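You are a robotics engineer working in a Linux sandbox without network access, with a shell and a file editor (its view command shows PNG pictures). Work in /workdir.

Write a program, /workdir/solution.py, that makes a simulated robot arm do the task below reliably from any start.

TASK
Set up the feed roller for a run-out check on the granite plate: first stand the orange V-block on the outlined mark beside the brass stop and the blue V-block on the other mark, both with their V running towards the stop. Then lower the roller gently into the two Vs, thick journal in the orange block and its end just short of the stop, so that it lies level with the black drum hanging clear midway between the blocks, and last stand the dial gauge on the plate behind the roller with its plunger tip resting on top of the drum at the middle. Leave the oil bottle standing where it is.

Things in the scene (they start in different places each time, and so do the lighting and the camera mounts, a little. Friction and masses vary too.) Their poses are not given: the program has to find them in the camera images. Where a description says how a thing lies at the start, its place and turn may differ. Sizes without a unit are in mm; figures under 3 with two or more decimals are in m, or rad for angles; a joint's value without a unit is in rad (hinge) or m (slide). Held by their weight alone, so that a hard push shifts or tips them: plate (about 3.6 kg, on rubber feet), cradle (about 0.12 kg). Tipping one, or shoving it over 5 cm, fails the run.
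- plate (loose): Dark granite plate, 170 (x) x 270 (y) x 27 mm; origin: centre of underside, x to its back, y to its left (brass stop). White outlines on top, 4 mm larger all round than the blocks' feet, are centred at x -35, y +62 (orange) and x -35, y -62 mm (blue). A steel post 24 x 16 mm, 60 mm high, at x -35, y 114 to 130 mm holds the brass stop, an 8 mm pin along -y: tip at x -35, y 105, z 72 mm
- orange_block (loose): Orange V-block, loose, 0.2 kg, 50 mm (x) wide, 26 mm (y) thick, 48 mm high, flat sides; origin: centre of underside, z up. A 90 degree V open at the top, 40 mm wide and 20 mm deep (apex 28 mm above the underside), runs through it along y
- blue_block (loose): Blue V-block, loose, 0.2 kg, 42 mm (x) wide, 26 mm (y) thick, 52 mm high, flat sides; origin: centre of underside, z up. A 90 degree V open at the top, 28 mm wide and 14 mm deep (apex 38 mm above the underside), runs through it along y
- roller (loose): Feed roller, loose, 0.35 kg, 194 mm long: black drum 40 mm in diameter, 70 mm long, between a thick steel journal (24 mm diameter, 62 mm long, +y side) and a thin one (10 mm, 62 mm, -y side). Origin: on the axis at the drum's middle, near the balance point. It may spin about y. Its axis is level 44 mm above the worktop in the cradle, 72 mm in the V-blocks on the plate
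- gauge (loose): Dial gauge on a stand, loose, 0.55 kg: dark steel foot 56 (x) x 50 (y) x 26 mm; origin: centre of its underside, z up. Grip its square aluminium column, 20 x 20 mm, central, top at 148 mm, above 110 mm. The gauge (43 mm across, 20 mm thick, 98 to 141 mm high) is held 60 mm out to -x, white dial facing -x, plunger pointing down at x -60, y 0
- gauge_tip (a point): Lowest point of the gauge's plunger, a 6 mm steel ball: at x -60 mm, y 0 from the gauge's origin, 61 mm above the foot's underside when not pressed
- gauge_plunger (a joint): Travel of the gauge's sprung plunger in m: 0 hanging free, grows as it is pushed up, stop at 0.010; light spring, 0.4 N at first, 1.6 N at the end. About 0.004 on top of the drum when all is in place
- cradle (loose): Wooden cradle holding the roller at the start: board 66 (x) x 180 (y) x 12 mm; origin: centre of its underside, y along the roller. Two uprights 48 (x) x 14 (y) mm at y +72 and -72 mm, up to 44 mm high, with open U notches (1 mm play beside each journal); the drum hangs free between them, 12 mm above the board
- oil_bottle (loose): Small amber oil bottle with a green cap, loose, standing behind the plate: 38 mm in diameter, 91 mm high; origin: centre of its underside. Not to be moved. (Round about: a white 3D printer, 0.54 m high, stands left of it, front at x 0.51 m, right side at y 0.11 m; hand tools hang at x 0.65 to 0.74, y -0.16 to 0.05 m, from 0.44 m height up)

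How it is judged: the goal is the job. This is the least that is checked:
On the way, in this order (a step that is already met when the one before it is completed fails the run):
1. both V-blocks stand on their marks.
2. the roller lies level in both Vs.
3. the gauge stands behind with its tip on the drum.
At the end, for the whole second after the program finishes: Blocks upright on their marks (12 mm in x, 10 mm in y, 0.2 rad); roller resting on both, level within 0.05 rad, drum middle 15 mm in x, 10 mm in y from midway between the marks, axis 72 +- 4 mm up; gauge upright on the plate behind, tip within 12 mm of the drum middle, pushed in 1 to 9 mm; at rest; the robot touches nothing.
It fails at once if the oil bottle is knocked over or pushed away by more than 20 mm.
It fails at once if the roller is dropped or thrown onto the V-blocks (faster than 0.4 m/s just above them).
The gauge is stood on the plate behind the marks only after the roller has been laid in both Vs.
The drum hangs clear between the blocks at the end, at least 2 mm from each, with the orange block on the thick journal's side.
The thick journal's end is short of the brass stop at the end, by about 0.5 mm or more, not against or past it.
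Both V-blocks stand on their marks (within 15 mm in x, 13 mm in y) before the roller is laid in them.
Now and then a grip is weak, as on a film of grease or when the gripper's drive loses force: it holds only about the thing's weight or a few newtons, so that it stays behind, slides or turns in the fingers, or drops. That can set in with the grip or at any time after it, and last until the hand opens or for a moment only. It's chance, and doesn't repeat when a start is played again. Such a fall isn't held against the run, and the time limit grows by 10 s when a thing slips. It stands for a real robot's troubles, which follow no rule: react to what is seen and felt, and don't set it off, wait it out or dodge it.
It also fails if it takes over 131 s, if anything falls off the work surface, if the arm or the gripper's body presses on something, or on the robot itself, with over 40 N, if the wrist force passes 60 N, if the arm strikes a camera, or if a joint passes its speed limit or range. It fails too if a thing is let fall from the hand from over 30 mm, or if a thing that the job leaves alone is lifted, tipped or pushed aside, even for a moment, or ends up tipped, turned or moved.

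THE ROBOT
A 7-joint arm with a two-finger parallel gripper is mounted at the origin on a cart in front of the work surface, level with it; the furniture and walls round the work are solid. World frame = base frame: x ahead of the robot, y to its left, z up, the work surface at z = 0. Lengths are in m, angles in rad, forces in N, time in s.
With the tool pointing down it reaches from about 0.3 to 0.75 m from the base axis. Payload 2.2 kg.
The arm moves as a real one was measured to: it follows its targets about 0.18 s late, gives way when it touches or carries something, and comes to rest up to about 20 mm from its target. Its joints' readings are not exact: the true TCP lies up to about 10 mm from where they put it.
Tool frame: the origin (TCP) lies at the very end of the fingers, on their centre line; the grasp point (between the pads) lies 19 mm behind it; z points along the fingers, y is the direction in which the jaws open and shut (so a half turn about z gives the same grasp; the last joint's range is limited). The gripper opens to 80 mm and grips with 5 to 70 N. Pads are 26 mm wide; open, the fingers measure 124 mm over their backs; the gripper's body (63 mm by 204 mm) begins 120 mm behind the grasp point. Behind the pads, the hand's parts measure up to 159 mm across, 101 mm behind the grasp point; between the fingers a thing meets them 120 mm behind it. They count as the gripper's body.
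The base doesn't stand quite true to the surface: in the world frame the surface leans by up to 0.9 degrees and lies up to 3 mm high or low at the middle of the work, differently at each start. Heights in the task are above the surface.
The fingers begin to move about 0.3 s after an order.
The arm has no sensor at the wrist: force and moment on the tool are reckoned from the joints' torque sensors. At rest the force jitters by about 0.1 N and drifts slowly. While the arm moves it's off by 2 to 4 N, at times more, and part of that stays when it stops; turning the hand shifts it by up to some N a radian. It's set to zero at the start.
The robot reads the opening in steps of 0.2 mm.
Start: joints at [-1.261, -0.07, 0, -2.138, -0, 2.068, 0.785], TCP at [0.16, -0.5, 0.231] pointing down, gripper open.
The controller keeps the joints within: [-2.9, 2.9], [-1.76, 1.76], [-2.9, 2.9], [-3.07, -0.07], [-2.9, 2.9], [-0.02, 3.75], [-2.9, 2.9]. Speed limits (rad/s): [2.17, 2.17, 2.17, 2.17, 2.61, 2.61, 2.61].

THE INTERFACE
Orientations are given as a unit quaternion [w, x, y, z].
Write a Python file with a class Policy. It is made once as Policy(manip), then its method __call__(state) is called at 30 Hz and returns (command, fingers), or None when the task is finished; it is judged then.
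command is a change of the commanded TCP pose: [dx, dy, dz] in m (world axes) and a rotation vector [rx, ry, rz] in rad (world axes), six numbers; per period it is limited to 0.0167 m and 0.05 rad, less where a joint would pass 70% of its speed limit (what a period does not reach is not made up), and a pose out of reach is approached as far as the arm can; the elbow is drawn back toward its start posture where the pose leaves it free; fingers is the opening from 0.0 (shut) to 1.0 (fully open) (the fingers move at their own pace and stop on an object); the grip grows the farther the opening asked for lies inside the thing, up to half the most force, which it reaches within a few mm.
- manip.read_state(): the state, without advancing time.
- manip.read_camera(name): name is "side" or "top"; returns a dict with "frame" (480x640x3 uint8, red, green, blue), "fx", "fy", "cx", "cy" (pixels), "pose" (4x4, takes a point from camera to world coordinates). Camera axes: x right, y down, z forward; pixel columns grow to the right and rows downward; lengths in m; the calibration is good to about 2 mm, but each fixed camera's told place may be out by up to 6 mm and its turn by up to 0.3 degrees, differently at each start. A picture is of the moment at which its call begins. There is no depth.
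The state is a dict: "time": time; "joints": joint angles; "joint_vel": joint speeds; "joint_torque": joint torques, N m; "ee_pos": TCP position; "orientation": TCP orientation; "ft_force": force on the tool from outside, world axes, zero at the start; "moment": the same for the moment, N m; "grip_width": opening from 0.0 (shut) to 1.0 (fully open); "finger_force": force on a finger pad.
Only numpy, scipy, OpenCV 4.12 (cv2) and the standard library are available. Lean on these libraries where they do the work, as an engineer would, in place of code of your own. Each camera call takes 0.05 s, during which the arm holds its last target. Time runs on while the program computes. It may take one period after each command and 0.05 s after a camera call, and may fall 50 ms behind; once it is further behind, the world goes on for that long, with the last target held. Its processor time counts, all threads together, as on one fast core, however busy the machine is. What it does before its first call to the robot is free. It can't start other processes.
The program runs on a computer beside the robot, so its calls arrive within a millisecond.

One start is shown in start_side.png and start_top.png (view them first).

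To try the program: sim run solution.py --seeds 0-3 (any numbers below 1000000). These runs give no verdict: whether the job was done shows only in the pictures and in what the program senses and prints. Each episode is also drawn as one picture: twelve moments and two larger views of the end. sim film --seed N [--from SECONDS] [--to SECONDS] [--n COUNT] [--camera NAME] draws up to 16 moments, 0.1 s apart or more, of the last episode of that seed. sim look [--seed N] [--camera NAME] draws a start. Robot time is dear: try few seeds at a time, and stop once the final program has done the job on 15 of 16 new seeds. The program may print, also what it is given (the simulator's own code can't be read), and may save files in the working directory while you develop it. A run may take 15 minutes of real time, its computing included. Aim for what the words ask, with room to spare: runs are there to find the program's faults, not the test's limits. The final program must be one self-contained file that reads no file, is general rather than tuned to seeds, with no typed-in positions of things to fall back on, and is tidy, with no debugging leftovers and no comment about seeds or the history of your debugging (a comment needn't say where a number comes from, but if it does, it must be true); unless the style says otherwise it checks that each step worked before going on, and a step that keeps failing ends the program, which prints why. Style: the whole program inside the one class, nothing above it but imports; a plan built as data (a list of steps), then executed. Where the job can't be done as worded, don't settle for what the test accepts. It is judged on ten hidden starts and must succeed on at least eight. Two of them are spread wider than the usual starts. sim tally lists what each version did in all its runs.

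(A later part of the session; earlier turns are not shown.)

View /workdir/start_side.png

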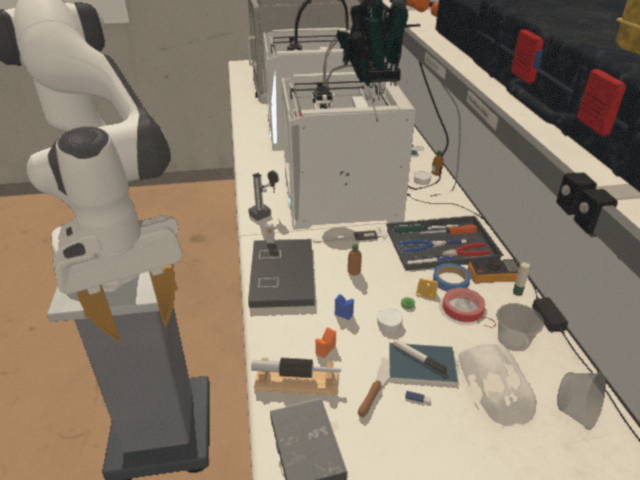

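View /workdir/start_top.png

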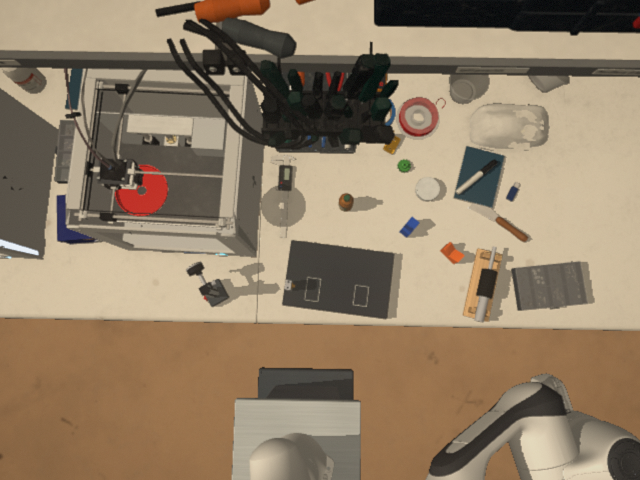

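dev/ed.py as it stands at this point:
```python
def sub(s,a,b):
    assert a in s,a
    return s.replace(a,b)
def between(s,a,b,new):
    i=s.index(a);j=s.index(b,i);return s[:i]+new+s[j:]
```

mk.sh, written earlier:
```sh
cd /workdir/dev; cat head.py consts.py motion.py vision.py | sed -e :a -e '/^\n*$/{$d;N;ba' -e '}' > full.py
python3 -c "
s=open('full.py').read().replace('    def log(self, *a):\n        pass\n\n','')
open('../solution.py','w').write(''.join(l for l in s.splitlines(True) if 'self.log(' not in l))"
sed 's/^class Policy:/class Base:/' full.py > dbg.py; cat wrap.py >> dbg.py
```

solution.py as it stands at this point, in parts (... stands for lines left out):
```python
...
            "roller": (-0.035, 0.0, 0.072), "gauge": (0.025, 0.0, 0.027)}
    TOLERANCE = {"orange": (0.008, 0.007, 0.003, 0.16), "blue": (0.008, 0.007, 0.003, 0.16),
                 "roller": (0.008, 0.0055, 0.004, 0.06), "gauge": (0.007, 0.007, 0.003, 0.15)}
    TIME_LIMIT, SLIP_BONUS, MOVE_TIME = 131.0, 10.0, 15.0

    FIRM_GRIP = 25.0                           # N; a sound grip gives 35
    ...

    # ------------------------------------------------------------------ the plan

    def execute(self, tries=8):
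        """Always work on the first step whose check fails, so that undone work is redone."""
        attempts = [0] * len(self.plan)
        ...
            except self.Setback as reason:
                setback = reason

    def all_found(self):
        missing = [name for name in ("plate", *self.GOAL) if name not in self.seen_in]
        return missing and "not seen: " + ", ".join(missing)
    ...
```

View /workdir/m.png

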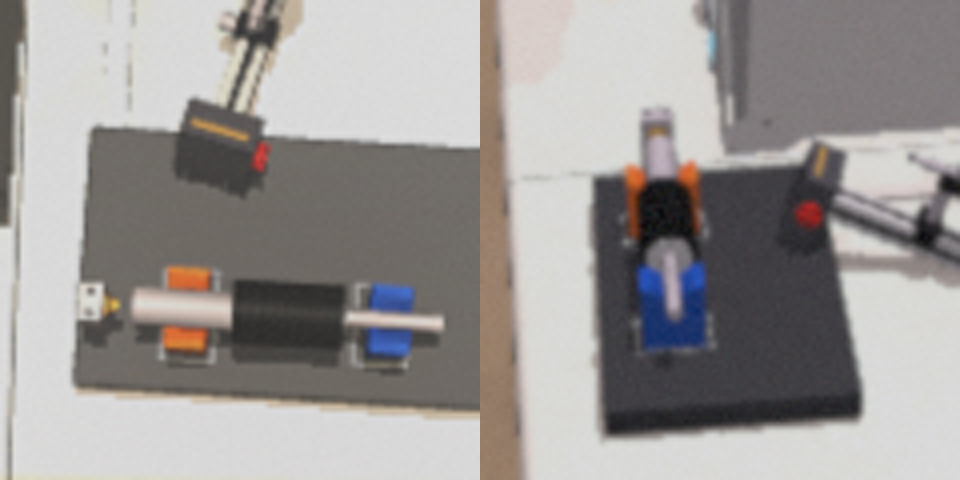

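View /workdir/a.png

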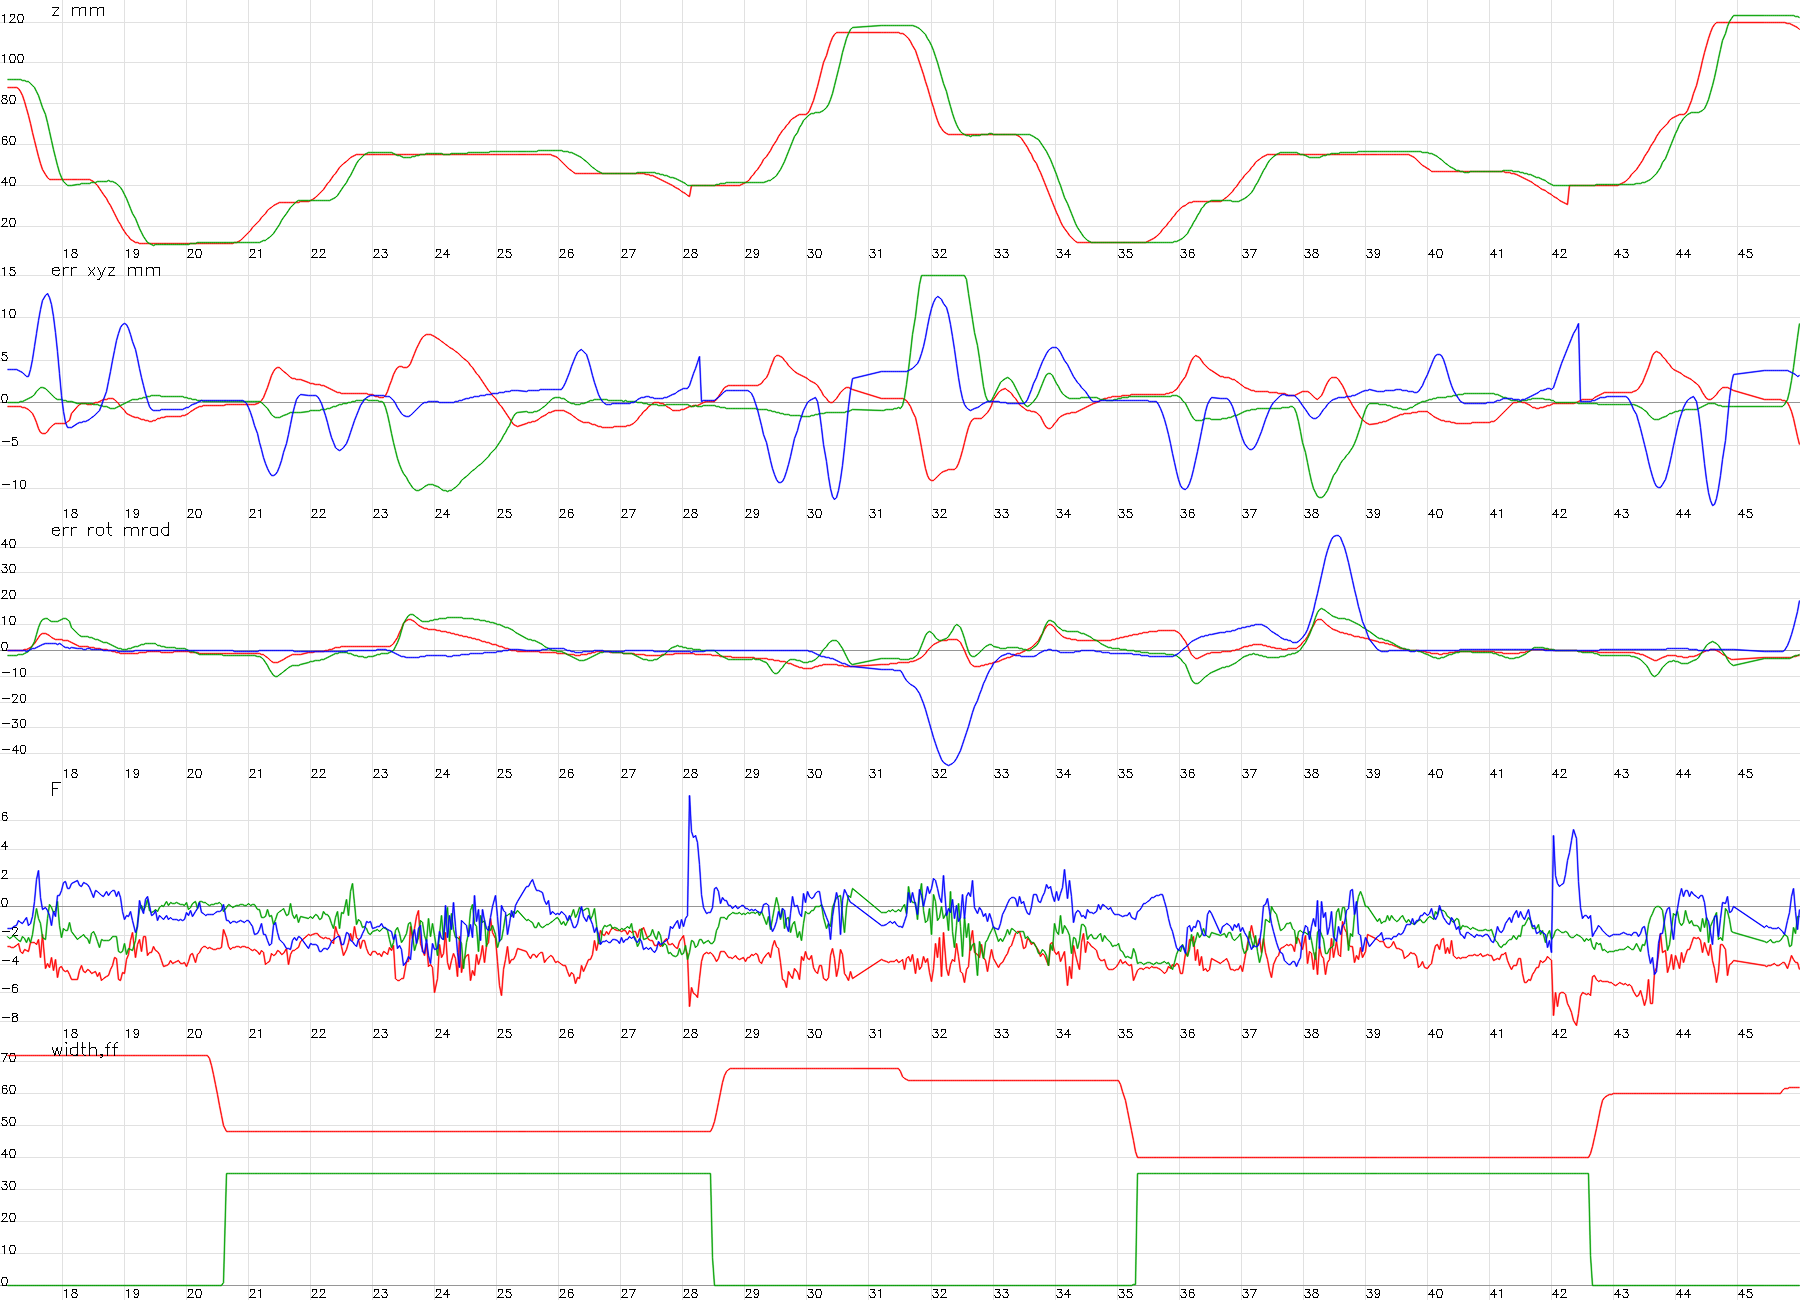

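```bash
cd /workdir/dev; python3 - <<'E'
from ed import *
s=open('consts.py').read()
s=between(s,"    def execute(","    def all_found",'''    def execute(self):
        """Always work on the first step whose check fails, so that undone work is redone."""
        attempts, setbacks = [0] * len(self.plan), []
        while True:
            faults = ((i, step["check"](*step["on"])) for i, step in enumerate(self.plan))
            index, fault = next(((i, f) for i, f in faults if f), (None, None))
            if index is None:
                print("Done: " + "; ".join(map(self.describe, self.GOAL)) + ".")
                return
            step, reason = self.plan[index], setbacks[-1] if setbacks else fault
            stuck = attempts[index] == self.MOST_ATTEMPTS or len(setbacks) == self.MOST_SETBACKS
            if stuck or self.state["time"] > self.deadline - self.MOVE_TIME:
                print(f"Stopping, as {'it keeps failing' if stuck else 'time is short'}. "
                      f"Still to {step['title']}: {reason}.")
                return
            if attempts[index]:
                print(f"{self.state['time']:.0f} s: going on to {step['title']}: {reason}.")
            attempts[index] += 1
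            try:
                yield from step["do"](*step["on"])
                setbacks.clear()
            except self.Setback as setback:
                setbacks.append(setback)

''')
s=sub(s,"    TIME_LIMIT,","    MOST_ATTEMPTS, MOST_SETBACKS = 8, 4        # for one step, and in a row\n    TIME_LIMIT,")
open('consts.py','w').write(s)
E
sh mk.sh; cat ../solution.py
```

```bash
cd /workdir; sed -n 395,720p solution.py
```

```text
from collections import deque
from itertools import chain, combinations, product

import cv2
import numpy as np
from scipy.linalg import block_diag
from scipy.ndimage import maximum_filter1d, uniform_filter1d
from scipy.optimize import approx_fprime
from scipy.spatial import ConvexHull
from scipy.spatial.distance import cdist
from scipy.spatial.transform import Rotation


class Policy:
    """Sets up a feed roller for a run-out check: two V-blocks, the roller, then the dial gauge.

    Things and fingers are located by fitting their outlines to both cameras; the same fits
    calibrate the cameras, the bench and the joint readings against one another. The job is a
    list of steps, each with a check. Actions are generators that yield one command per period.
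    Lengths are in m, except in the shape definitions, which are in mm.
    """

    class Setback(Exception):
        """An action could not be completed; the message says why."""

    PERIOD = 1 / 30
    LAG = 7                                    # periods by which the arm trails its target
    MOST_TRIM = np.array([0.08] * 3 + [0.3] * 3)
    JOINT_PACE = np.array([1.1] * 4 + [1.3] * 3)   # rad/s, well below the controller's cap
    OPENING = 0.08
    ARM = [(0, 0.333, 0), (0, 0, -1), (0, 0.316, 1), (0.0825, 0, 1), (-0.0825, 0.384, -1),
           (0, 0, 1), (0.088, 0, 1)]           # modified Denavit-Hartenberg a, d, sin(alpha)
    JOINT_RANGE = np.array([[-2.9, -1.76, -2.9, -3.07, -2.9, -0.02, -2.9],
                            [2.9, 1.76, 2.9, -0.07, 2.9, 3.75, 2.9]])

    BENCH = (0.30, 0.84), (-0.66, 0.46)        # x and y range that is searched
    BENCH_FRONT = 0.42                         # loads are kept behind this, away from the edge
    PRINTER = 0.51, 0.11, 0.54                 # its front, right side and height
    HANGING_TOOLS = (0.65, -0.16, 0.44), (0.74, 0.05, 1.0)
    MAP_CORNER, MAP_CELL, MAP_SHAPE = np.array([-0.1, -0.8]), 0.002, (500, 700)
    PLATE_TOP, CRADLE_AXIS = 0.027, 0.044

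    # Where each thing belongs on the plate, and how far off (x, y, z, turn) it may be.
    GOAL = {"orange": (-0.035, 0.062, 0.027), "blue": (-0.035, -0.062, 0.027),
            "roller": (-0.035, 0.0, 0.072), "gauge": (0.025, 0.0, 0.027)}
    TOLERANCE = {"orange": (0.008, 0.007, 0.003, 0.16), "blue": (0.008, 0.007, 0.003, 0.16),
                 "roller": (0.008, 0.0055, 0.004, 0.06), "gauge": (0.007, 0.007, 0.003, 0.15)}
    MOST_ATTEMPTS, MOST_SETBACKS = 8, 4        # for one step, and in a row
    TIME_LIMIT, SLIP_BONUS, MOVE_TIME = 131.0, 10.0, 15.0

    FIRM_GRIP = 25.0                           # N; a sound grip gives 35
    GOOD_FIT = 0.45                            # least share of an outline that must match
    SURE_FIT = {"orange": 0.68, "blue": 0.68, "roller": 0.55, "gauge": 0.47}   # to trust a resting pose
    STANDING = (0.01, 0.01, 0.0003, 0.003, 0.003, 0.2)    # pose uncertainty of a thing at rest
    LEANING = (0.01, 0.01, 0.01, 0.2, 0.2, 0.2)
    BLOB = {"plate": (0.17, 0.027), "orange": (0.035, 0.04), "blue": (0.035, 0.04),
            "roller": (0.045, 0.05), "gauge": (0.05, 0.04), "bottle": (0.035, 0.06)}  # size, height

    # Stances (x, y, z, lean about x, lean about y, yaw) of the tool.
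    SHOW_FINGERS = [(0.47, -0.38, 0.21, -0.31, -0.39, -0.68), (0.50, -0.05, 0.21, 0.0, -0.5, 0.0)]
    STAND_CLEAR = {"left": (0.33, 0.30, 0.24, 0, 0, 0.0), "right": (0.20, -0.50, 0.26, 0, 0, -1.2)}

    def __init__(self, manip):
        cv2.setNumThreads(1)
        self.flange = self.frame(z=0.3123, rz=-0.785)
        self.down = self.frame(rx=np.pi)
        self.build_shapes()
        self.manip = manip
        self.cal = np.zeros(22)
        doubt = np.r_[([0.0035] * 3 + [0.0025] * 3) * 2, 0.002, 0.008, 0.008, [0.007] * 7]
        self.cal_info = np.diag(doubt ** -2.0)
        self.white, self.pose, self.seen_in, self.home = {}, {}, {}, {}
        self.glimpsed = set()                  # things last seen with the arm partly in the way
        self.slipped, self.was_firm, self.deadline = False, True, self.TIME_LIMIT
        self.held = self.in_hand = self.held_width = None
        self.state = self.sent = self.target = self.posture = None
        self.trail, self.forces = deque(maxlen=self.LAG + 1), deque(maxlen=8)
        self.trim, self.opening = np.zeros(6), self.OPENING

        self.plan = [
            {"title": "survey the bench", "do": self.survey, "check": self.all_found, "on": ()},
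            {"title": "stand the orange block", "do": self.transfer, "check": self.misplaced, "on": ("orange",)},
            {"title": "stand the blue block", "do": self.transfer, "check": self.misplaced, "on": ("blue",)},
            {"title": "lay the roller in the Vs", "do": self.transfer, "check": self.misplaced, "on": ("roller",)},
            {"title": "stand the gauge", "do": self.transfer, "check": self.misplaced, "on": ("gauge",)},
            {"title": "inspect the set-up", "do": self.look_around, "check": self.uninspected, "on": ()},
        ]
        self.program = self.execute()

    def __call__(self, state):
        self.state = state
        self.forces.append(state["ft_force"])
        if self.sent is None:
            self.posture = np.array(state["joints"])
            self.sent = self.chain(self.posture)[-1]
            self.target = self.stance(self.tool())
        command = next(self.program, None)
        return None if command is None else (command, self.opening / self.OPENING)

    # ------------------------------------------------------------------ the plan

    def execute(self):
        """Always work on the first step whose check fails, so that undone work is redone."""
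        attempts, setbacks = [0] * len(self.plan), []
        while True:
            faults = ((i, step["check"](*step["on"])) for i, step in enumerate(self.plan))
            index, fault = next(((i, f) for i, f in faults if f), (None, None))
            if index is None:
                print("Done: " + "; ".join(map(self.describe, self.GOAL)) + ".")
                return
            step, reason = self.plan[index], setbacks[-1] if setbacks else fault
            stuck = attempts[index] == self.MOST_ATTEMPTS or len(setbacks) == self.MOST_SETBACKS
            if stuck or self.state["time"] > self.deadline - self.MOVE_TIME:
                print(f"Stopping, as {'it keeps failing' if stuck else 'time is short'}. "
                      f"Still to {step['title']}: {reason}.")
                return
            if attempts[index]:
                print(f"{self.state['time']:.0f} s: going on to {step['title']}: {reason}.")
            attempts[index] += 1
            try:
                yield from step["do"](*step["on"])
                setbacks.clear()
            except self.Setback as setback:
                setbacks.append(setback)

    def all_found(self):
        missing = [name for name in ("plate", *self.GOAL) if name not in self.seen_in]
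        return missing and "not seen: " + ", ".join(missing)

    def uninspected(self):
        return self.glimpsed and "not yet seen clearly"

    def offset(self, name):
        """How far a thing was last seen from its goal: x, y, z and the angle of its turn or tilt."""
        local = np.linalg.inv(self.goal(name)) @ self.pose[name]
        along = abs(local[1, 1]) if name in ("orange", "blue") else local[1, 1]
        aligned = along if name == "roller" else min(along, local[2, 2])
        return np.r_[local[:3, 3], np.arccos(np.clip(aligned, -1, 1))]

    def describe(self, name):
        offset = self.offset(name)
        return "{} off by {:.1f}, {:.1f}, {:.1f} mm and {:.2f} rad".format(name, *offset[:3] * 1000, offset[3])

    def misplaced(self, name):
        """What is wrong with where a thing was last seen, if anything."""
        if name not in self.pose:
            return f"{name} out of sight"
        return np.any(np.abs(self.offset(name)) > self.TOLERANCE[name]) and self.describe(name)

    def goal(self, name):
        """Where a thing belongs. The roller follows the Vs, and the gauge follows the drum."""
        plate, goal = self.pose["plate"], self.frame(*self.GOAL[name])

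        def on_plate(other):
            return self.apply(np.linalg.inv(plate), self.pose[other][:3, 3])

        if name == "roller" and not (self.misplaced("orange") or self.misplaced("blue")):
            thick, thin = on_plate("orange"), on_plate("blue")
            goal = self.frame((thick[0] + thin[0]) / 2, np.clip((thick[1] + thin[1]) / 4, -0.003, 0.001), goal[2, 3],
                              rz=np.arctan2(thin[0] - thick[0], thick[1] - thin[1]))
        if name == "gauge" and not self.misplaced("roller"):
            goal[:2, 3] += (on_plate("roller") - self.GOAL["roller"])[:2]
        return plate @ goal

    # ------------------------------------------------------------------- actions

    def survey(self):
        """Find everything, and calibrate by showing the fingers to both cameras."""
        if self.seen_in:
            yield from self.travel(self.STAND_CLEAR["right"])
        views = self.photos()
        for name in ("plate", "roller", "orange", "blue", "bottle", "gauge"):
            rest = self.frame(z=self.CRADLE_AXIS if name == "roller" else 0)
            pose, quality = self.search(name, views, rest)
            if quality > (0.3 if name == "bottle" else self.GOOD_FIT):
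                reaches = (8, 4, 2) if name == "plate" else (3, 2)
                self.pose[name], _ = self.fit(name, views, lambda _: pose, self.STANDING, reaches,
                                              learn=name != "bottle")
                self.seen_in[name] = views
                if name == "roller":
                    self.pose["cradle"] = self.frame(z=-self.CRADLE_AXIS) @ self.pose[name]
        for stance in self.SHOW_FINGERS:
            yield from self.glide(stance)
            yield from self.pause(0.5, 0.6)
            if not self.sight_fingers(self.photos(), (8, 4, 2, 2)):
                self.seen_in.pop("plate", None)
                raise self.Setback("the fingers are not seen in the cameras")
        self.refresh()
        if "roller" in self.pose:
            self.pose["cradle"] = self.frame(z=-self.CRADLE_AXIS) @ self.pose["roller"]
        self.home = dict(self.pose)

    def transfer(self, name):
        """Take a thing to its goal. A doubtful scene is looked at first, and whatever should come
        later but is already on the plate is taken off again."""
        if name in self.glimpsed or any(other not in self.pose for other in self.GOAL):
            yield from self.look_around()
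            return
        order = list(self.GOAL)
        for later in ("gauge", "roller"):
            if order.index(later) > order.index(name) and self.in_the_way(later, name):
                yield from self.relocate(later, self.home[later])
                return
        yield from self.relocate(name, self.goal(name))

    def in_the_way(self, other, name):
        """Whether a thing off the bench lies close to another one or to that one's goal."""
        if np.linalg.norm((self.pose[other] - self.home[other])[:3, 3]) < 0.02:
            return False
        points = self.apply(self.pose[other], self.thing_skin[other])[:, :2]
        return any(cdist(points, self.apply(pose, self.thing_skin[name])[:, :2]).min() < 0.02
                   for pose in (self.pose[name], self.goal(name)))

    def relocate(self, name, goal):
        """Move a thing to a goal or, if no single grip will do, to a stop from which one does."""
        move = self.choose_move(name, self.pose[name], [goal])
        if move is None:
            for stop in self.stops(name):
                move = self.choose_move(name, self.pose[name], [stop])
                if move and self.choose_move(name, stop, [goal]):
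                    break
            else:
                raise self.Setback(f"there is no room to move the {name}")
        try:
            yield from self.pick(name, move)
            yield from self.place(name, move)
        except self.Setback:
            before = self.pose[name]
            yield from self.let_go(name, move["open"])
            if name in self.pose and np.all(np.abs(self.gap(self.pose[name], before)) < [0.004] * 3 + [0.1] * 3):
                self.glimpsed.discard(name)
            raise
        yield from self.let_go(name, move["release"])

    def stops(self, name):
        """Free places, on the back of the plate or where a block stood, to set a thing down for a regrip."""
        if name == "roller":
            return [self.home[name]]
        ways = [np.eye(4)] if name == "gauge" else [np.eye(4), self.frame(y=0.025, z=0.013, rx=np.pi / 2)]
        spots = [self.pose["plate"] @ self.frame(0.04, y, self.PLATE_TOP) for y in (-0.07, 0.03)]
        spots += [self.frame(*self.home[block][:2, 3]) for block in ("orange", "blue")]
        heights, = self.relief(name, [0.008])
        poses = [spot @ self.frame(rz=k * np.pi / 2) @ way for way, spot, k in product(ways, spots, range(4))]
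        return [pose for pose in poses if self.headroom(heights, self.apply(pose, self.thing_skin[name])).min() > -0.002]

    def pick(self, name, move):
        self.opening = move["open"]
        yield from self.travel(self.stance(self.pose[name] @ move["pick"]))
        yield from self.pause(0.3)
        self.sight_fingers([self.photo("side")], (3, 2))
        self.refresh()
        grasp = self.stance(self.pose[name] @ move["pick"])
        if not (yield from self.settle(np.r_[grasp[:2], self.target[2], grasp[3:]], 0.002)):
            raise self.Setback(f"the hand does not come to rest above the {name}")
        if (yield from self.lower(grasp, 0.09, 10)) or not (yield from self.settle(grasp, 0.0015)):
            raise self.Setback(f"the fingers met something on the way down to the {name}")
        self.opening = 0.0
        yield from self.fingers_done()
        width = self.state["grip_width"] * self.OPENING
        if not -0.007 < width - move["width"] < 0.002:
            raise self.Setback(f"the fingers closed to {width * 1000:.0f} mm on the {name}")
        if self.state["finger_force"] < self.FIRM_GRIP:
            raise self.Setback(f"the grip on the {name} is weak")
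        # The jaws centre and square the thing; any other error of the tool stays in the grip.
        error = self.gap(np.linalg.inv(self.tool()) @ self.pose[name] @ move["pick"], np.eye(4))
        self.in_hand = self.frame(*error * (1, 0, 1, 0, 1, 0)) @ np.linalg.inv(move["place"])
        self.held, self.held_width, self.slipped, self.was_firm = name, width, False, True
        yield from self.rise(grasp[2] + 0.02)
        yield from self.pause(0.2)
        if self.slipped:
            self.held = None
            yield from self.lower(grasp, 0.05, 5)
            raise self.Setback(f"the {name} slipped as it was lifted")
        self.check_hold()

    def place(self, name, move):
        """Carry the held thing over its goal and lower it until it is felt to land. Whenever it
< truncated lines 278-895 >
...held else pose
                items += [(pose, part) for part in self.shape[name]]
        return items

    def first_hits(self, view, pixels, items):
        """For each pixel, the index of the nearest item on its ray and the depth (inf: none)."""
        origin, directions = self.rays(view, pixels)
        normals = [part["planes"][:, :3] @ pose[:3, :3].T for pose, part in items]
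        outside = np.concatenate([n @ (origin - pose[:3, 3]) + part["planes"][:, 3]
                                  for n, (pose, part) in zip(normals, items)])
        starts = np.cumsum([0] + [len(n) for n in normals[:-1]])
        slope = directions @ np.vstack(normals).T + 1e-12
        depth = -outside / slope
        enter = np.maximum.reduceat(np.where(slope < 0, depth, 0), starts, axis=1)
        leave = np.minimum.reduceat(np.where(slope > 0, depth, np.inf), starts, axis=1)
        enter[enter >= leave] = np.inf
        return enter.argmin(1), enter.min(1)

    def outline(self, view, parts, pose, others):
        """Visible outline of the painted parts: own-frame points, image normals, paints."""
        points, normals, paints = [], [], []
        for part in parts:
            if part["paint"] in (None, "amber_root"):
                continue
            pixels = self.project(view, self.apply(pose, part["corners"]))
            ring = cv2.convexHull(pixels.astype(np.float32), returnPoints=False)[:, 0]
            sides = pixels[np.roll(ring, -1)] - pixels[ring]
            lengths = np.linalg.norm(sides, axis=1) + 1e-9
            ends = np.cumsum(lengths)
            along = np.arange(0.7, ends[-1], max(1.5, ends[-1] / 120))
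            k = np.searchsorted(ends, along)
            share = 1 - (ends[k] - along)[:, None] / lengths[k, None]
            corners = part["corners"]
            points.append(corners[ring[k]] * (1 - share) + corners[np.roll(ring, -1)[k]] * share)
            normals.append(sides[k, ::-1] * (1, -1) / lengths[k, None])
            paints += [part["paint"]] * len(k)
        points, normals, paints = np.vstack(points), np.vstack(normals), np.array(paints)
        placed = self.apply(pose, points)
        pixels = self.project(view, placed)
        camera = self.camera_pose(view, self.cal)
        depth = (placed - camera[:3, 3]) @ camera[:3, 2]
        items = [(pose, part) for part in parts] + others
        painted = np.array([str(part["paint"]).split("_")[0] for _, part in items])
        inner, inner_depth = self.first_hits(view, pixels - 0.8 * normals, items)
        outer, outer_depth = self.first_hits(view, pixels + 1.8 * normals, items)
        own = (inner < len(parts)) & (painted[inner] == paints) & np.isfinite(inner_depth)
        behind = np.where(np.isfinite(outer_depth), painted[outer], "")
        adjoining = np.isfinite(outer_depth) & (outer < len(parts)) & (outer_depth < depth + 0.04)
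        merged = np.where(np.isin(paints, ("dark", "steel")), adjoining, behind == paints)
        merged &= ~((paints == "dark") & (behind == "steel"))
        covered = (outer_depth < depth - 0.005) & ((outer >= len(parts)) | (behind == "None"))
        paints = np.where((behind == "dark") & (paints == "dark"), "faint", paints)
        keep = own & ~merged & ~covered & np.all((pixels > 8) & (pixels < (632, 472)), axis=1)
        return points[keep], normals[keep], paints[keep], pixels[keep]

    def find_edges(self, view, pixels, normals, paints, reach):
        """The edge nearest in kind to each outline point, along its normal, and whether one is there."""
        steps = np.arange(-reach - 2, reach + 2.1, 0.5)
        track = pixels[:, None] + steps[None, :, None] * normals[:, None]
        colour = self.sample(view["image"], track)
        contrast = np.zeros(track.shape[:2])
        contrast[:, 1:-1] = np.linalg.norm(colour[:, 2:] - colour[:, :-2], axis=2)
        drop = np.zeros_like(contrast)
        for paint in np.unique(paints):
            either_way = paint in ("steel", "faint")
            level = self.sample(self.cue(view, "dark" if either_way else paint), track[paints == paint])
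            fall = level[:, 1:-7] - level[:, 7:-1]
            drop[paints == paint, 4:-4] = np.abs(fall) + 0.05 if either_way else fall
        score = np.sqrt(contrast) * np.maximum(drop, 0) * np.exp(-0.4 * (steps / reach) ** 2)
        rows, best = np.arange(len(pixels))[:, None], np.clip(score.argmax(1), 4, len(steps) - 5)[:, None]
        near = best + np.arange(-2, 3)
        peak = np.take_along_axis(near, contrast[rows, near].argmax(1)[:, None], 1) + np.arange(-2, 3)
        weight = np.maximum(contrast[rows, peak] - 0.5 * contrast[rows, peak[:, 2:3]], 1e-9)
        offset = (weight * steps[peak]).sum(1) / weight.sum(1)
        found = (drop[rows, best][:, 0] > 0.08) & (contrast[rows, peak[:, 2:3]][:, 0] > 0.05)
        return pixels + offset[:, None] * normals, found

    def fit(self, name, views, guess, spread, reaches=(4, 2.5, 2), learn=False, axes=np.eye(3)):
        """Fit a thing's outline to the pictures; returns its pose and the share of outline matched.

        guess maps a calibration to the expected pose, and spread gives that pose's uncertainty
        along the given axes. With learn, a good fit also updates the calibration, Kalman fashion.
        """
        parts = self.hand_parts(views[0]["width"]) if name == "hand" else self.shape[name]
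        others = [self.scenery(view, name) for view in views]
        start, count = self.cal, len(self.cal) if learn else 0
        blur = np.tile([0.15, 0.15, 0.3] if learn else [0.3, 0.3, 0.3], len(views))
        prior = block_diag(self.cal_info[:count, :count], np.diag(np.r_[spread, blur] ** -2.0))
        params = np.zeros(len(prior))

        def unpack(p):
            cal = start + p[:count] if learn else start
            return cal, self.shifted(guess(cal), (p[count:count + 6].reshape(2, 3) @ axes.T).ravel())

        def misses(p):
            cal, pose = unpack(p)
            slack = p[count + 6:].reshape(-1, 3)
            return np.concatenate([
                ((self.project(views[i], self.apply(pose, pts), cal) + slack[i, :2] - edges) * nrm).sum(1)
                + slack[i, 2] for i, pts, nrm, edges in matches])

        for reach in reaches:
            self.cal, pose = unpack(params)
            matches, total = [], 0
            for i, view in enumerate(views):
                points, normals, paints, pixels = self.outline(view, parts, pose, others[i])
                if len(points) >= 8:
                    edges, found = self.find_edges(view, pixels, normals, paints, reach)
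                    matches.append((i, points[found], normals[found], edges[found]))
                    total += np.sum(found | (paints != "faint"))
            self.cal = start
            if sum(len(m[1]) for m in matches) < 15:
                return pose, 0.0
            miss, slope = misses(params), approx_fprime(params, misses, 1e-5)
            step = np.zeros_like(params)
            for scale in np.geomspace(reach, 0.5, 7):
                weight = 1 / (1 + ((miss + slope @ step) / scale) ** 2) ** 2 / 0.5 ** 2
                info = prior + slope.T @ (weight[:, None] * slope)
                step = -np.linalg.solve(info, prior @ params + slope.T @ (weight * miss))
            params = params + step
        quality = np.sum(np.abs(miss + slope @ step) < 0.7) / total
        cal, pose = unpack(params)
        if learn and quality > self.GOOD_FIT:
            self.cal, self.cal_info = cal, np.linalg.inv(np.linalg.inv(info)[:count, :count])
        return pose, quality

    @staticmethod
    def edge_field(image, floor, signed):
        """Gradient directions of a map, fading out where it is flat. Unsigned, the angle is
        doubled, so that light-to-dark and dark-to-light edges look alike."""
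        size, angle = cv2.cartToPolar(cv2.Sobel(image, cv2.CV_32F, 1, 0), cv2.Sobel(image, cv2.CV_32F, 0, 1))
        return cv2.merge(cv2.polarToCart(size / (size + floor), angle if signed else 2 * angle))

    def sweep(self, name, views, spot, rests, turns, span):
        """Template search around a spot over the ways of resting and turning: [(score, pose)]."""
        paint = self.shape[name][0]["paint"]
        parts = [part["corners"] for part in self.shape[name] if part["paint"] == paint]
        cuts = np.cumsum([len(c) for c in parts])[:-1]
        shifts = np.mgrid[-span:span:0.0025, -span:span:0.0025, 0:1].reshape(3, -1).T
        results = []
        for rest in rests:
            poses = [self.frame(*spot, rz=turn) @ rest for turn in turns]
            scores = np.zeros((len(poses), len(shifts)))
            signed = not (name == "gauge" and rest[2, 3] >= self.PLATE_TOP)
            for view in views:
                if (paint, signed) not in view["cues"]:
                    view["cues"][paint, signed] = self.edge_field(self.cue(view, paint), 0.5, signed)
                field = view["cues"][paint, signed]
                moves = self.project(view, poses[0][:3, 3] + shifts) - self.project(view, poses[0][:3, 3])
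                pad = int(np.abs(moves).max()) + 2
                outlines = self.project(view, np.array([self.apply(p, np.vstack(parts)) for p in poses]))
                for k, pixels in enumerate(outlines):
                    low = np.floor(pixels.min(0)).astype(int) - 3
                    w, h = np.ceil(pixels.max(0)).astype(int) + 4 - low
                    x, y = low - pad
                    if min(x, y) < 0 or x + w + 2 * pad > 640 or y + h + 2 * pad > 480:
                        continue
                    mask = np.zeros((h, w), np.uint8)
                    for piece in np.split(pixels - low, cuts):
                        cv2.fillConvexPoly(mask, cv2.convexHull((piece * 16).astype(np.int32)), 255, shift=4)
                    template = self.edge_field(cv2.GaussianBlur(mask.astype(np.float32), (3, 3), 0), 200, signed)
                    match = cv2.matchTemplate(field[y:y + h + 2 * pad, x:x + w + 2 * pad], template, cv2.TM_CCORR)
                    scores[k] += self.sample(match, moves[None] + pad)[0] / np.linalg.norm(template, axis=2).sum()
            results += [(row.max() / len(views), self.frame(*shifts[row.argmax()]) @ pose)
                        for row, pose in zip(scores, poses)]
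        return results

    def blobs(self, name, view, count):
        """Places on the bench where the top view shows most of the thing's paint."""
        size, height = self.BLOB[name]
        (x0, x1), (y0, y1), cell = *self.BENCH, 0.004
        grid = np.moveaxis(np.mgrid[x0:x1:cell, y0:y1:cell, height:height + 1], 0, -1)[:, :, 0]
        level = self.sample(self.cue(view, self.shape[name][0]["paint"]), self.project(view, grid))
        if "plate" in self.pose and self.shape[name][0]["paint"] == "dark":
            local = self.apply(np.linalg.inv(self.pose["plate"]), grid)
            on_plate = np.all(np.abs(local[..., :2]) < (0.09, 0.14), axis=2)
            level[on_plate] -= np.median(level[on_plate])
        sigma = size / cell / 3
        level = cv2.GaussianBlur(level, (0, 0), sigma) - cv2.GaussianBlur(level, (0, 0), 2.5 * sigma)
        level[(grid[..., 0] > self.PRINTER[0] - 0.02) & (grid[..., 1] > self.PRINTER[1] - 0.02)] = 0
        if name != "bottle":
            level[np.linalg.norm(grid, axis=2) > 0.78] = 0
        peaks = (level == cv2.dilate(level, np.ones((9, 9), np.uint8))) & (level > 0.25 * level.max())
        return grid[peaks][np.argsort(-level[peaks])[:count], :2]

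    def rests(self, name, spot):
        """The ways a thing can come to rest at a spot, on the bench or on the plate."""
        x, y, _ = np.abs(self.apply(np.linalg.inv(self.pose["plate"]), np.r_[spot, 0]))
        inside = min(0.085 - x, 0.135 - y)
        floors = [0.0] * int(inside < 0.02) + [self.PLATE_TOP] * int(inside > -0.02)
        if name == "roller":
            return [self.frame(z=floor + axis) for floor in floors for axis in (0.020, self.CRADLE_AXIS)]
        ways = [np.eye(4)]
        if name != "gauge":
            half, _, height = self.shape[name][1]["corners"].max(0)
            ways += [self.frame(y=height / 2, z=0.013, rx=np.pi / 2), self.frame(x=-height / 2, z=half, ry=np.pi / 2),
                     self.frame(z=height, rx=np.pi)]
        return [self.frame(z=floor) @ way for floor in floors for way in ways]

    def search(self, name, views, rest=None):
        """Find a thing anywhere on the bench, resting as given or else in any way.
        Returns its pose and the share of its outline that matched."""
        coarse = views[:1] if name == "plate" else views
        turns = {"plate": np.arange(-0.8, 0.8, 0.05), "bottle": [0.0],
                 "roller": np.arange(15) * np.pi / 15}.get(name, np.arange(30) * np.pi / 15)
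        found = []
        for spot in self.blobs(name, views[0], 7 if name in ("roller", "gauge", "bottle") else 3):
            rests = self.rests(name, spot) if rest is None else [rest]
            found += self.sweep(name, coarse, spot, rests, turns, 0.07 if name in ("gauge", "plate") else 0.025)
        found.sort(key=lambda item: -item[0])
        tried, results = [], []
        for score, pose in found:
            if len(tried) == (8 if rest is None else 3) or score < 0.6 * found[0][0]:
                break
            if all(np.linalg.norm(self.gap(pose, t) / (0.02, 0.02, 0.01, 0.5, 0.5, 0.5)) > 1 for t in tried):
                tried.append(pose)
                for option in [pose] + [self.shifted(pose, (0, 0, 0, 0, 0, np.pi))] * (name == "roller"):
                    fitted, quality = self.fit(name, coarse, lambda _: option, self.STANDING)
                    results.append((quality + 0.5 * score + 0.04 * fitted[2, 2], fitted, quality))
        if not results:
            return None, 0.0
        _, pose, quality = max(results, key=lambda item: item[0])
        return (pose, quality) if rest is not None else self.try_tilted(name, views, pose, quality)

    def try_tilted(self, name, views, pose, quality):
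        """A fallen thing may lean on another: take a tilted or raised pose if it fits clearly better."""
        if quality > 0.85 or name == "gauge":
            return pose, quality
        sight = self.camera_pose(views[0], self.cal)[:3, 3] - pose[:3, 3]
        if name == "roller":
            flips = (pose, self.shifted(pose, (0, 0, 0, 0, 0, np.pi)))
            tilts = [(p, a * p[:3, 0]) for p in flips for a in (0, 0.3, -0.3, 0.6, -0.6)]
        else:
            tilts = [(pose, a * pose[:3, k]) for k in range(3) if abs(pose[2, k]) < 0.5 for a in (0.4, -0.4)]
        fits = [(quality + 0.06, pose, quality)]
        for (start, tilt), lift in product(tilts, (-0.012, 0, 0.012)):
            guess = self.shifted(start, np.r_[lift * sight / sight[2], tilt])
            fitted, matched = self.fit(name, views, lambda _: guess, self.LEANING, (5, 3, 2))
            fits.append((matched, fitted, matched))
        return max(fits, key=lambda item: item[0])[1:]
```

```text
                    self.pose[name] = fitted

    # ------------------------------------------------------------------ planning

    def stance(self, pose):
        """A tool pose as (x, y, z, lean about x, lean about y, yaw), the yaw unwrapped so that
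        the last joint is as near to the middle of its range as can be."""
        axis = np.cross((0, 0, -1), pose[:3, 2])
        lean = axis / (np.linalg.norm(axis) + 1e-12) * np.arccos(np.clip(-pose[2, 2], -1, 1))
        upright = self.frame(0, 0, 0, *-lean) @ pose
        middle = np.arctan2(pose[1, 3], pose[0, 3]) + np.pi / 4
        yaw = middle + (np.arctan2(upright[1, 0], upright[0, 0]) - middle + np.pi) % (2 * np.pi) - np.pi
        return np.r_[pose[:3, 3], lean[:2], yaw]

    def pose_of(self, stance):
        return self.frame(*stance[:5]) @ self.frame(rz=stance[5]) @ self.down

    @staticmethod
    def jacobian(frames):
        frames = np.array(frames)
        axes, origins = frames[:7, :3, 2], frames[:7, :3, 3]
        return np.c_[np.cross(axes, frames[-1, :3, 3] - origins), axes].T

    def reach(self, stance):
        """Joint angles for a stance, with the elbow drawn to its start posture; None if out of reach."""
        goal, bearing = self.pose_of(stance), np.arctan2(stance[1], stance[0])
        joints = np.array([bearing, 0.1, 0, -2.3, 0, 2.4, bearing + np.pi / 4 - stance[5]])
        for k in range(16):
            frames = self.chain(joints)
            miss = self.gap(goal, frames[-1])
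            jacobian = self.jacobian(frames)
            pull = 0.5 * (self.posture - joints) * (k < 12) * (0, 0, 1, 0, 0, 0, 0)
            joints = joints + np.clip(pull + np.linalg.pinv(jacobian) @ (miss - jacobian @ pull), -0.4, 0.4)
        low, high = self.JOINT_RANGE
        margin = (0.1, 0.1, 0.1, 0.06, 0.1, 0.1, 0.3)
        within = np.all((joints > low + margin) & (joints < high - margin))
        return joints if within and np.abs(miss).max() < 0.002 else None

    @staticmethod
    def skin(parts, spacing):
        """Points along the edges and face diagonals of convex parts."""
        points = []
        for part in parts:
            for face in part["corners"][ConvexHull(part["corners"]).simplices]:
                for a, b in combinations(face, 2):
                    points.append(np.linspace(a, b, int(np.linalg.norm(a - b) / spacing) + 2))
        points = np.vstack(points)
        return points[np.unique(np.round(points / 0.005), axis=0, return_index=True)[1]]

    def hand_skin(self, width):
        """Points on the fingers, the palm and the wrist, in the tool frame."""
        return np.vstack([self.body_skin] + [self.finger_skin[s] + (0, s * width / 2, 0) for s in (-1, 1)])

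    def relief(self, without, margins, extra=()):
        """Height maps of the bench, with the things on it widened by each of the margins."""
        heights = np.zeros(self.MAP_SHAPE, np.float32)
        front, right, top = self.PRINTER
        tops = [(top, np.array([(x, y) for x in (front, 1.0) for y in (right, 1.0)]))]
        placed = [(pose, part) for name, pose in self.pose.items() if name != without
                  for part in self.shape[name]]
        if "bottle" in self.pose:
            placed.append((self.pose["bottle"], self.bottle_berth))
        for pose, part in placed + list(extra):
            corners = self.apply(pose, part["corners"])
            tops.append((corners[:, 2].max(), corners[:, :2]))
        for top, corners in sorted(tops, key=lambda item: item[0]):
            cells = np.round((corners - self.MAP_CORNER) / self.MAP_CELL).astype(np.int32)
            cv2.fillConvexPoly(heights, cv2.convexHull(cells[:, ::-1].copy()), float(top))
        sizes = [2 * round(margin / self.MAP_CELL) + 1 for margin in margins]
        return [cv2.dilate(heights, cv2.getStructuringElement(cv2.MORPH_ELLIPSE, (n, n))) for n in sizes]

    def headroom(self, heights, points):
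        """How far each point lies above a height map."""
        cells = np.round((points[..., :2] - self.MAP_CORNER) / self.MAP_CELL).astype(int)
        cells = np.clip(cells, 0, np.array(self.MAP_SHAPE) - 1)
        return points[..., 2] - heights[cells[..., 0], cells[..., 1]]

    def under_tools(self, points):
        """Whether any of the points comes close to the hanging tools."""
        low, high = np.array(self.HANGING_TOOLS)
        points = points[points[..., 2] > low[2] - 0.006]
        return np.all((points > low - 0.012) & (points < high + 0.012), axis=1).any()

    def grasps(self, name):
        """Ways to hold a thing: (tool pose in the thing's frame, width between the pads, dislike)."""
        def grasp(centre, yaw, lean, beyond):
            return self.frame(z=centre, rz=yaw) @ self.frame(ry=lean) @ self.down @ self.frame(z=beyond)

        yaws, leans = np.arange(4) * np.pi / 2, np.radians([0, 15, -15, 30, -30, 45, -45])
        if name == "roller":
            return [(self.frame(y=along) @ grasp(0, yaw, 0, beyond), 0.040, dislike + 250 * abs(along))
                    for yaw in yaws[1::2] for beyond, dislike in ((0.019, 0), (0.013, 1))
                    for along in (0, 0.02, -0.02)]
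        if name == "gauge":
            return [(grasp(0.133, yaw, lean, 0.016 - 0.007 * abs(lean)), 0.020, 3 * abs(lean))
                    for yaw, lean in product(yaws, leans[:5])]
        widths = [0.026, 0.050 if name == "orange" else 0.042] * 2
        holds = [(centre, lean, 0.016 - 0.005 * abs(lean), 4 * abs(lean) + dislike)
                 for lean in leans for centre, dislike in ((0.028, 0), (0.035, 0.7))]
        holds += [(0.026, lean, beyond, 7 - 100 * beyond) for lean in np.radians([45, -45, 135, -135])
                  for beyond in (0.008, -0.002)]
        return [(grasp(centre, yaw, lean, beyond), width, dislike)
                for (yaw, width), (centre, lean, beyond, dislike) in product(zip(yaws, widths), holds)]

    def choose_move(self, name, source, goals):
        """The grasp and goal that leave the hand the most room, at both ends, within the arm's reach."""
        margins = (0.002, 0.004, 0.006, 0.010, 0.016)
        risks = (12, 5, 2, 0.8, 0)
        overhang = self.shape[name][2:5] if name == "gauge" else []
        at_start = self.relief(name, margins, [(source, part) for part in overhang])
        at_goal = self.relief(name, margins) if overhang else at_start

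        def risk(maps, pose, width, spares):
            """Cost of the tool standing at a pose, and the opening to use there."""
            options = [(np.inf, width)]
            for spare, dislike in spares if pose[2, 2] < -0.6 else ():
                opening = min(width + spare, self.OPENING)
                points = self.apply(pose, self.hand_skin(opening))
                if not self.under_tools(points):
                    options += [(r + dislike, opening) for r, m in zip(risks, maps)
                                if self.headroom(m, points).min() > 0.003]
            return min(options)

        spins, turns = [0.0], [np.eye(4)]
        if name == "roller":
            spins = np.arctan2(source[2, 0], source[2, 2]) + np.radians([0, 10, -10, 20, -20, 30, -30])
        elif name != "gauge":
            turns.append(self.frame(rz=np.pi))
        moves = []
        for (grasp, width, dislike), spin in product(self.grasps(name), spins):
            pick = self.frame(ry=spin) @ grasp
            roll = abs((source @ pick)[2, 1])
            if name != "roller" and roll > 0.3:
                continue
            cost, opening = risk(at_start, source @ pick, width, ((0.022 + 0.03 * roll, 0), (0.012 + 0.03 * roll, 1.5)))
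            for goal, turn in product(goals, turns) if np.isfinite(cost) else ():
                end_cost, release = risk(at_goal, goal @ turn @ grasp, width, ((0.018, 0), (0.009, 0.5)))
                ends = self.stance(source @ pick), self.stance(goal @ turn @ grasp)
                turning = abs(ends[0][5] - self.target[5]) + 2 * abs(ends[1][5] - ends[0][5])
                if not np.isfinite(end_cost):
                    continue
                moves.append({"cost": cost + end_cost + dislike + 3 * roll + 0.15 * turning, "ends": ends,
                              "pick": pick, "place": grasp, "goal": goal, "turn": turn,
                              "width": width, "open": opening, "release": release})
        feasible, relief = [], self.route_relief(name)
        for move in sorted(moves, key=lambda m: m["cost"])[:30]:
            if len(feasible) == 4 or move["cost"] >= min((c for c, _ in feasible), default=np.inf):
                break
            if all(self.reach(end) is not None for end in move["ends"]):
                length, path = self.route(*move["ends"], relief, move["width"], name, np.linalg.inv(move["pick"]))
                if path is not None:
                    feasible.append((move["cost"] + 2 * length, move))
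        if not feasible:
            return None
        move = min(feasible, key=lambda option: option[0])[1]
        return move

    def route_relief(self, load):
        """Height maps for travelling, with a wide, a close and a tight berth. Their floor is
        the plate's height, which also clears the low clutter on the bench."""
        return [np.maximum(heights, self.PLATE_TOP + 0.003) for heights in self.relief(load, (0.018, 0.008, 0.002))]

    def route(self, start, end, relief, width, load, in_hand):
        """The cost and stances of a short, low arch from above start to above end."""
        points = self.hand_skin(width)
        if load:
            points = np.vstack([points, self.apply(in_hand, self.thing_skin[load])])
        share = np.linspace(0, 1, 41)[:, None]
        for midway, at_ends in (relief[:2], relief[1:]):
            options = []
            for first, last in ((0, 1), (0, 0.45), (0.55, 1), (0.25, 0.7)):
                u = np.clip((share - first) / (last - first), 0, 1)
                angles = start[3:] + (u + u * u * (3 - 2 * u)) / 2 * (end[3:] - start[3:])
                turned = np.array([self.apply(self.pose_of(np.r_[0, 0, 0, a]), points) for a in angles])
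                for pull in [(dx, 0) for dx in (0, -0.08, 0.08, -0.18, 0.18, 0.3)] + [(0, -0.14), (0, 0.14)]:
                    path = start[:2] + share * (end[:2] - start[:2]) + 2 * share * (1 - share) * pull
                    radius = np.linalg.norm(path, axis=1)
                    if radius.min() < min(0.34, radius[0], radius[-1]) - 0.005 or radius.max() > 0.78:
                        continue
                    swept = turned + np.c_[path, np.zeros(len(path))][:, None]
                    near = np.linalg.norm(path[:, None] - path[[0, -1]], axis=2).min(1) < 0.04
                    need = np.empty(len(path))
                    need[near] = -self.headroom(at_ends, swept[near]).min(1)
                    need[~near] = -self.headroom(midway, swept[~near]).min(1)
                    need += 0.013
                    need = np.maximum(need, start[2] + share[:, 0] * (end[2] + 0.015 - start[2]))
                    arch = np.minimum(np.maximum.accumulate(need), np.maximum.accumulate(need[::-1])[::-1])
                    height = uniform_filter1d(maximum_filter1d(arch, 11), 9, mode="nearest")
                    swept[..., 2] += height[:, None]
                    if height.max() > 0.33 or self.under_tools(swept):
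                        continue
                    cost = np.linalg.norm(np.diff(path, axis=0), axis=1).sum() + 0.15 * (1 - last + first)
                    cost += 1.5 * height.max()
                    if load:
                        cost += 4 * height.mean() + 30 * np.maximum(self.BENCH_FRONT - path[:, 0], 0).mean()
                    options.append((cost, np.c_[path, height, angles]))
            if options:
                return min(options, key=lambda option: option[0])
        return np.inf, None

    # -------------------------------------------------------------------- motion

    def tool(self):
        return self.tool_pose(np.array(self.state["joints"]), self.cal)

    def steer(self, stance, gain):
        """One period's command. Feedback on the joint readings removes the error that friction
        and load leave; it is measured against the earlier target that the arm is now following."""
        if self.held:
            self.feel_grip()
        self.target = np.array(stance, float)
        wanted, tool = self.pose_of(self.target), self.tool()
        self.trail.append(wanted)
        miss = self.gap(self.trail[0], tool)
        self.trim = np.clip(self.trim + gain * self.PERIOD * miss, -self.MOST_TRIM, self.MOST_TRIM)
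        reading_error = self.gap(self.chain(self.state["joints"])[-1], tool)
        command = self.gap(self.shifted(wanted, reading_error + self.trim + 0.4 * miss), self.sent)
        command /= max(1, np.linalg.norm(command[:3]) / 0.016, np.linalg.norm(command[3:]) / 0.049)
        self.sent = self.shifted(self.sent, command)
        return command

    def feel_grip(self):
        """The pads give a little, so a thing that shifts between them changes the opening."""
        width = self.state["grip_width"] * self.OPENING
        if width < self.held_width - 0.008:
            raise self.Setback(f"the {self.held} slipped out of the fingers")
        firm = self.state["finger_force"] > self.FIRM_GRIP
        if abs(width - self.held_width) > 0.0012 or self.was_firm and not firm:
            self.slipped = True
        self.was_firm = firm

    def pause(self, seconds, gain=2.0):
        for _ in range(round(seconds / self.PERIOD)):
            yield self.steer(self.target, gain)

    def course(self, stances, speed, spin):
        """Targets, one per period, that lead smoothly from the present one through the stances.
        The pace drops wherever a joint would otherwise have to turn fast."""
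        path = np.vstack([self.target, *stances])
        steps = np.diff(path, axis=0)
        clock = np.r_[0, np.cumsum(1e-6 + np.maximum(np.linalg.norm(steps[:, :3], axis=1) / speed,
                                                     np.linalg.norm(steps[:, 3:], axis=1) / spin))]

        def at(u):
            return np.array([np.interp(clock[-1] * u * u * (3 - 2 * u), clock, column) for column in path.T])

        u, stride = 0.0, min(1.0, self.PERIOD / max(1.5 * clock[-1], 1.4 * np.sqrt(clock[-1])))
        while u < 1:
            twist = self.gap(self.pose_of(at(min(u + stride, 1))), self.pose_of(at(u))) / self.PERIOD
            ahead = self.state["joints"] + 0.15 * np.asarray(self.state["joint_vel"])
            rates = np.linalg.pinv(self.jacobian(self.chain(ahead))) @ twist
            u = min(u + stride / np.clip(np.abs(rates / self.JOINT_PACE).max(), 1, 6), 1)
            yield at(u)

    def glide(self, *stances):
        """Move through the stances; stops short if the thing in the hand is felt to slip."""
        for stance in self.course(stances, *((0.2, 0.9) if self.held else (0.3, 1.1))):
            yield self.steer(stance, 1.0)
            if self.held and self.slipped:
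                return

    def rise(self, height):
        """Go straight up to a height, slowly while the fingers are still among things."""
        def up(z):
            return np.r_[self.target[:2], max(z, self.target[2]), self.target[3:]]

        slow_end = height if height < self.target[2] + 0.05 else self.target[2] + 0.035
        for stance in self.course([up(slow_end)], 0.06, 1.0):
            yield self.steer(stance, 2.5)
            if self.held and self.slipped:
                return
        yield from self.glide(up(height))

    def travel(self, stance):
        """Rise, cross over everything in the way, and stop above the stance."""
        width = max(self.opening, self.state["grip_width"] * self.OPENING)
        _, path = self.route(self.target, np.array(stance, float), self.route_relief(self.held), width,
                             self.held, self.in_hand)
        if path is None:
            raise self.Setback("there is no free way for the hand")
        yield from self.rise(path[0, 2])
        yield from self.pause(0.15)
        if not (self.held and self.slipped):
            yield from self.glide(*path[1:])

    def settle(self, stance, within):
        """Go to a nearby stance and wait until the tool is really there; the longer that takes,
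        the more error is accepted. Returns False if the tool stays well off."""
        for step in self.course([stance], 0.1, 0.6):
            yield self.steer(step, 3.0)
        for allowed in np.r_[np.full(25, within), np.linspace(within, 0.005, 50)]:
            miss = self.gap(self.pose_of(stance), self.tool())
            if np.linalg.norm(miss[:3]) < allowed and np.linalg.norm(miss[3:]) < 10 * allowed:
                return True
            yield self.steer(stance, 3.5)
        return False

    def lower(self, stance, speed, limit):
        """Go down to a stance; stop and return True once the upward force has grown by the limit."""
        unloaded = np.mean(self.forces, axis=0)[2]
        for step in chain(self.course([stance], speed, 0.5), [stance] * self.LAG):
            yield self.steer(step, 2.0)
            if np.mean(list(self.forces)[-3:], axis=0)[2] - unloaded > limit:
                self.target[2] = self.tool()[2, 3]
                self.trail.clear()
                return True
        return False

    def fingers_done(self):
        """Hold still until the fingers have stopped."""
        widths = deque(maxlen=5)
        yield from self.pause(0.35, 0)
        for _ in range(45):
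            widths.append(self.state["grip_width"] * self.OPENING)
            if len(widths) == widths.maxlen and np.ptp(widths) < 0.0005:
                return
            yield self.steer(self.target, 0)

    # ------------------------------------------------------------------ geometry

    @staticmethod
    def frame(x=0.0, y=0.0, z=0.0, rx=0.0, ry=0.0, rz=0.0):
        """4x4 pose from a shift and a rotation vector."""
        pose = np.eye(4)
        pose[:3, :3] = cv2.Rodrigues(np.array([rx, ry, rz], float))[0]
        pose[:3, 3] = x, y, z
```

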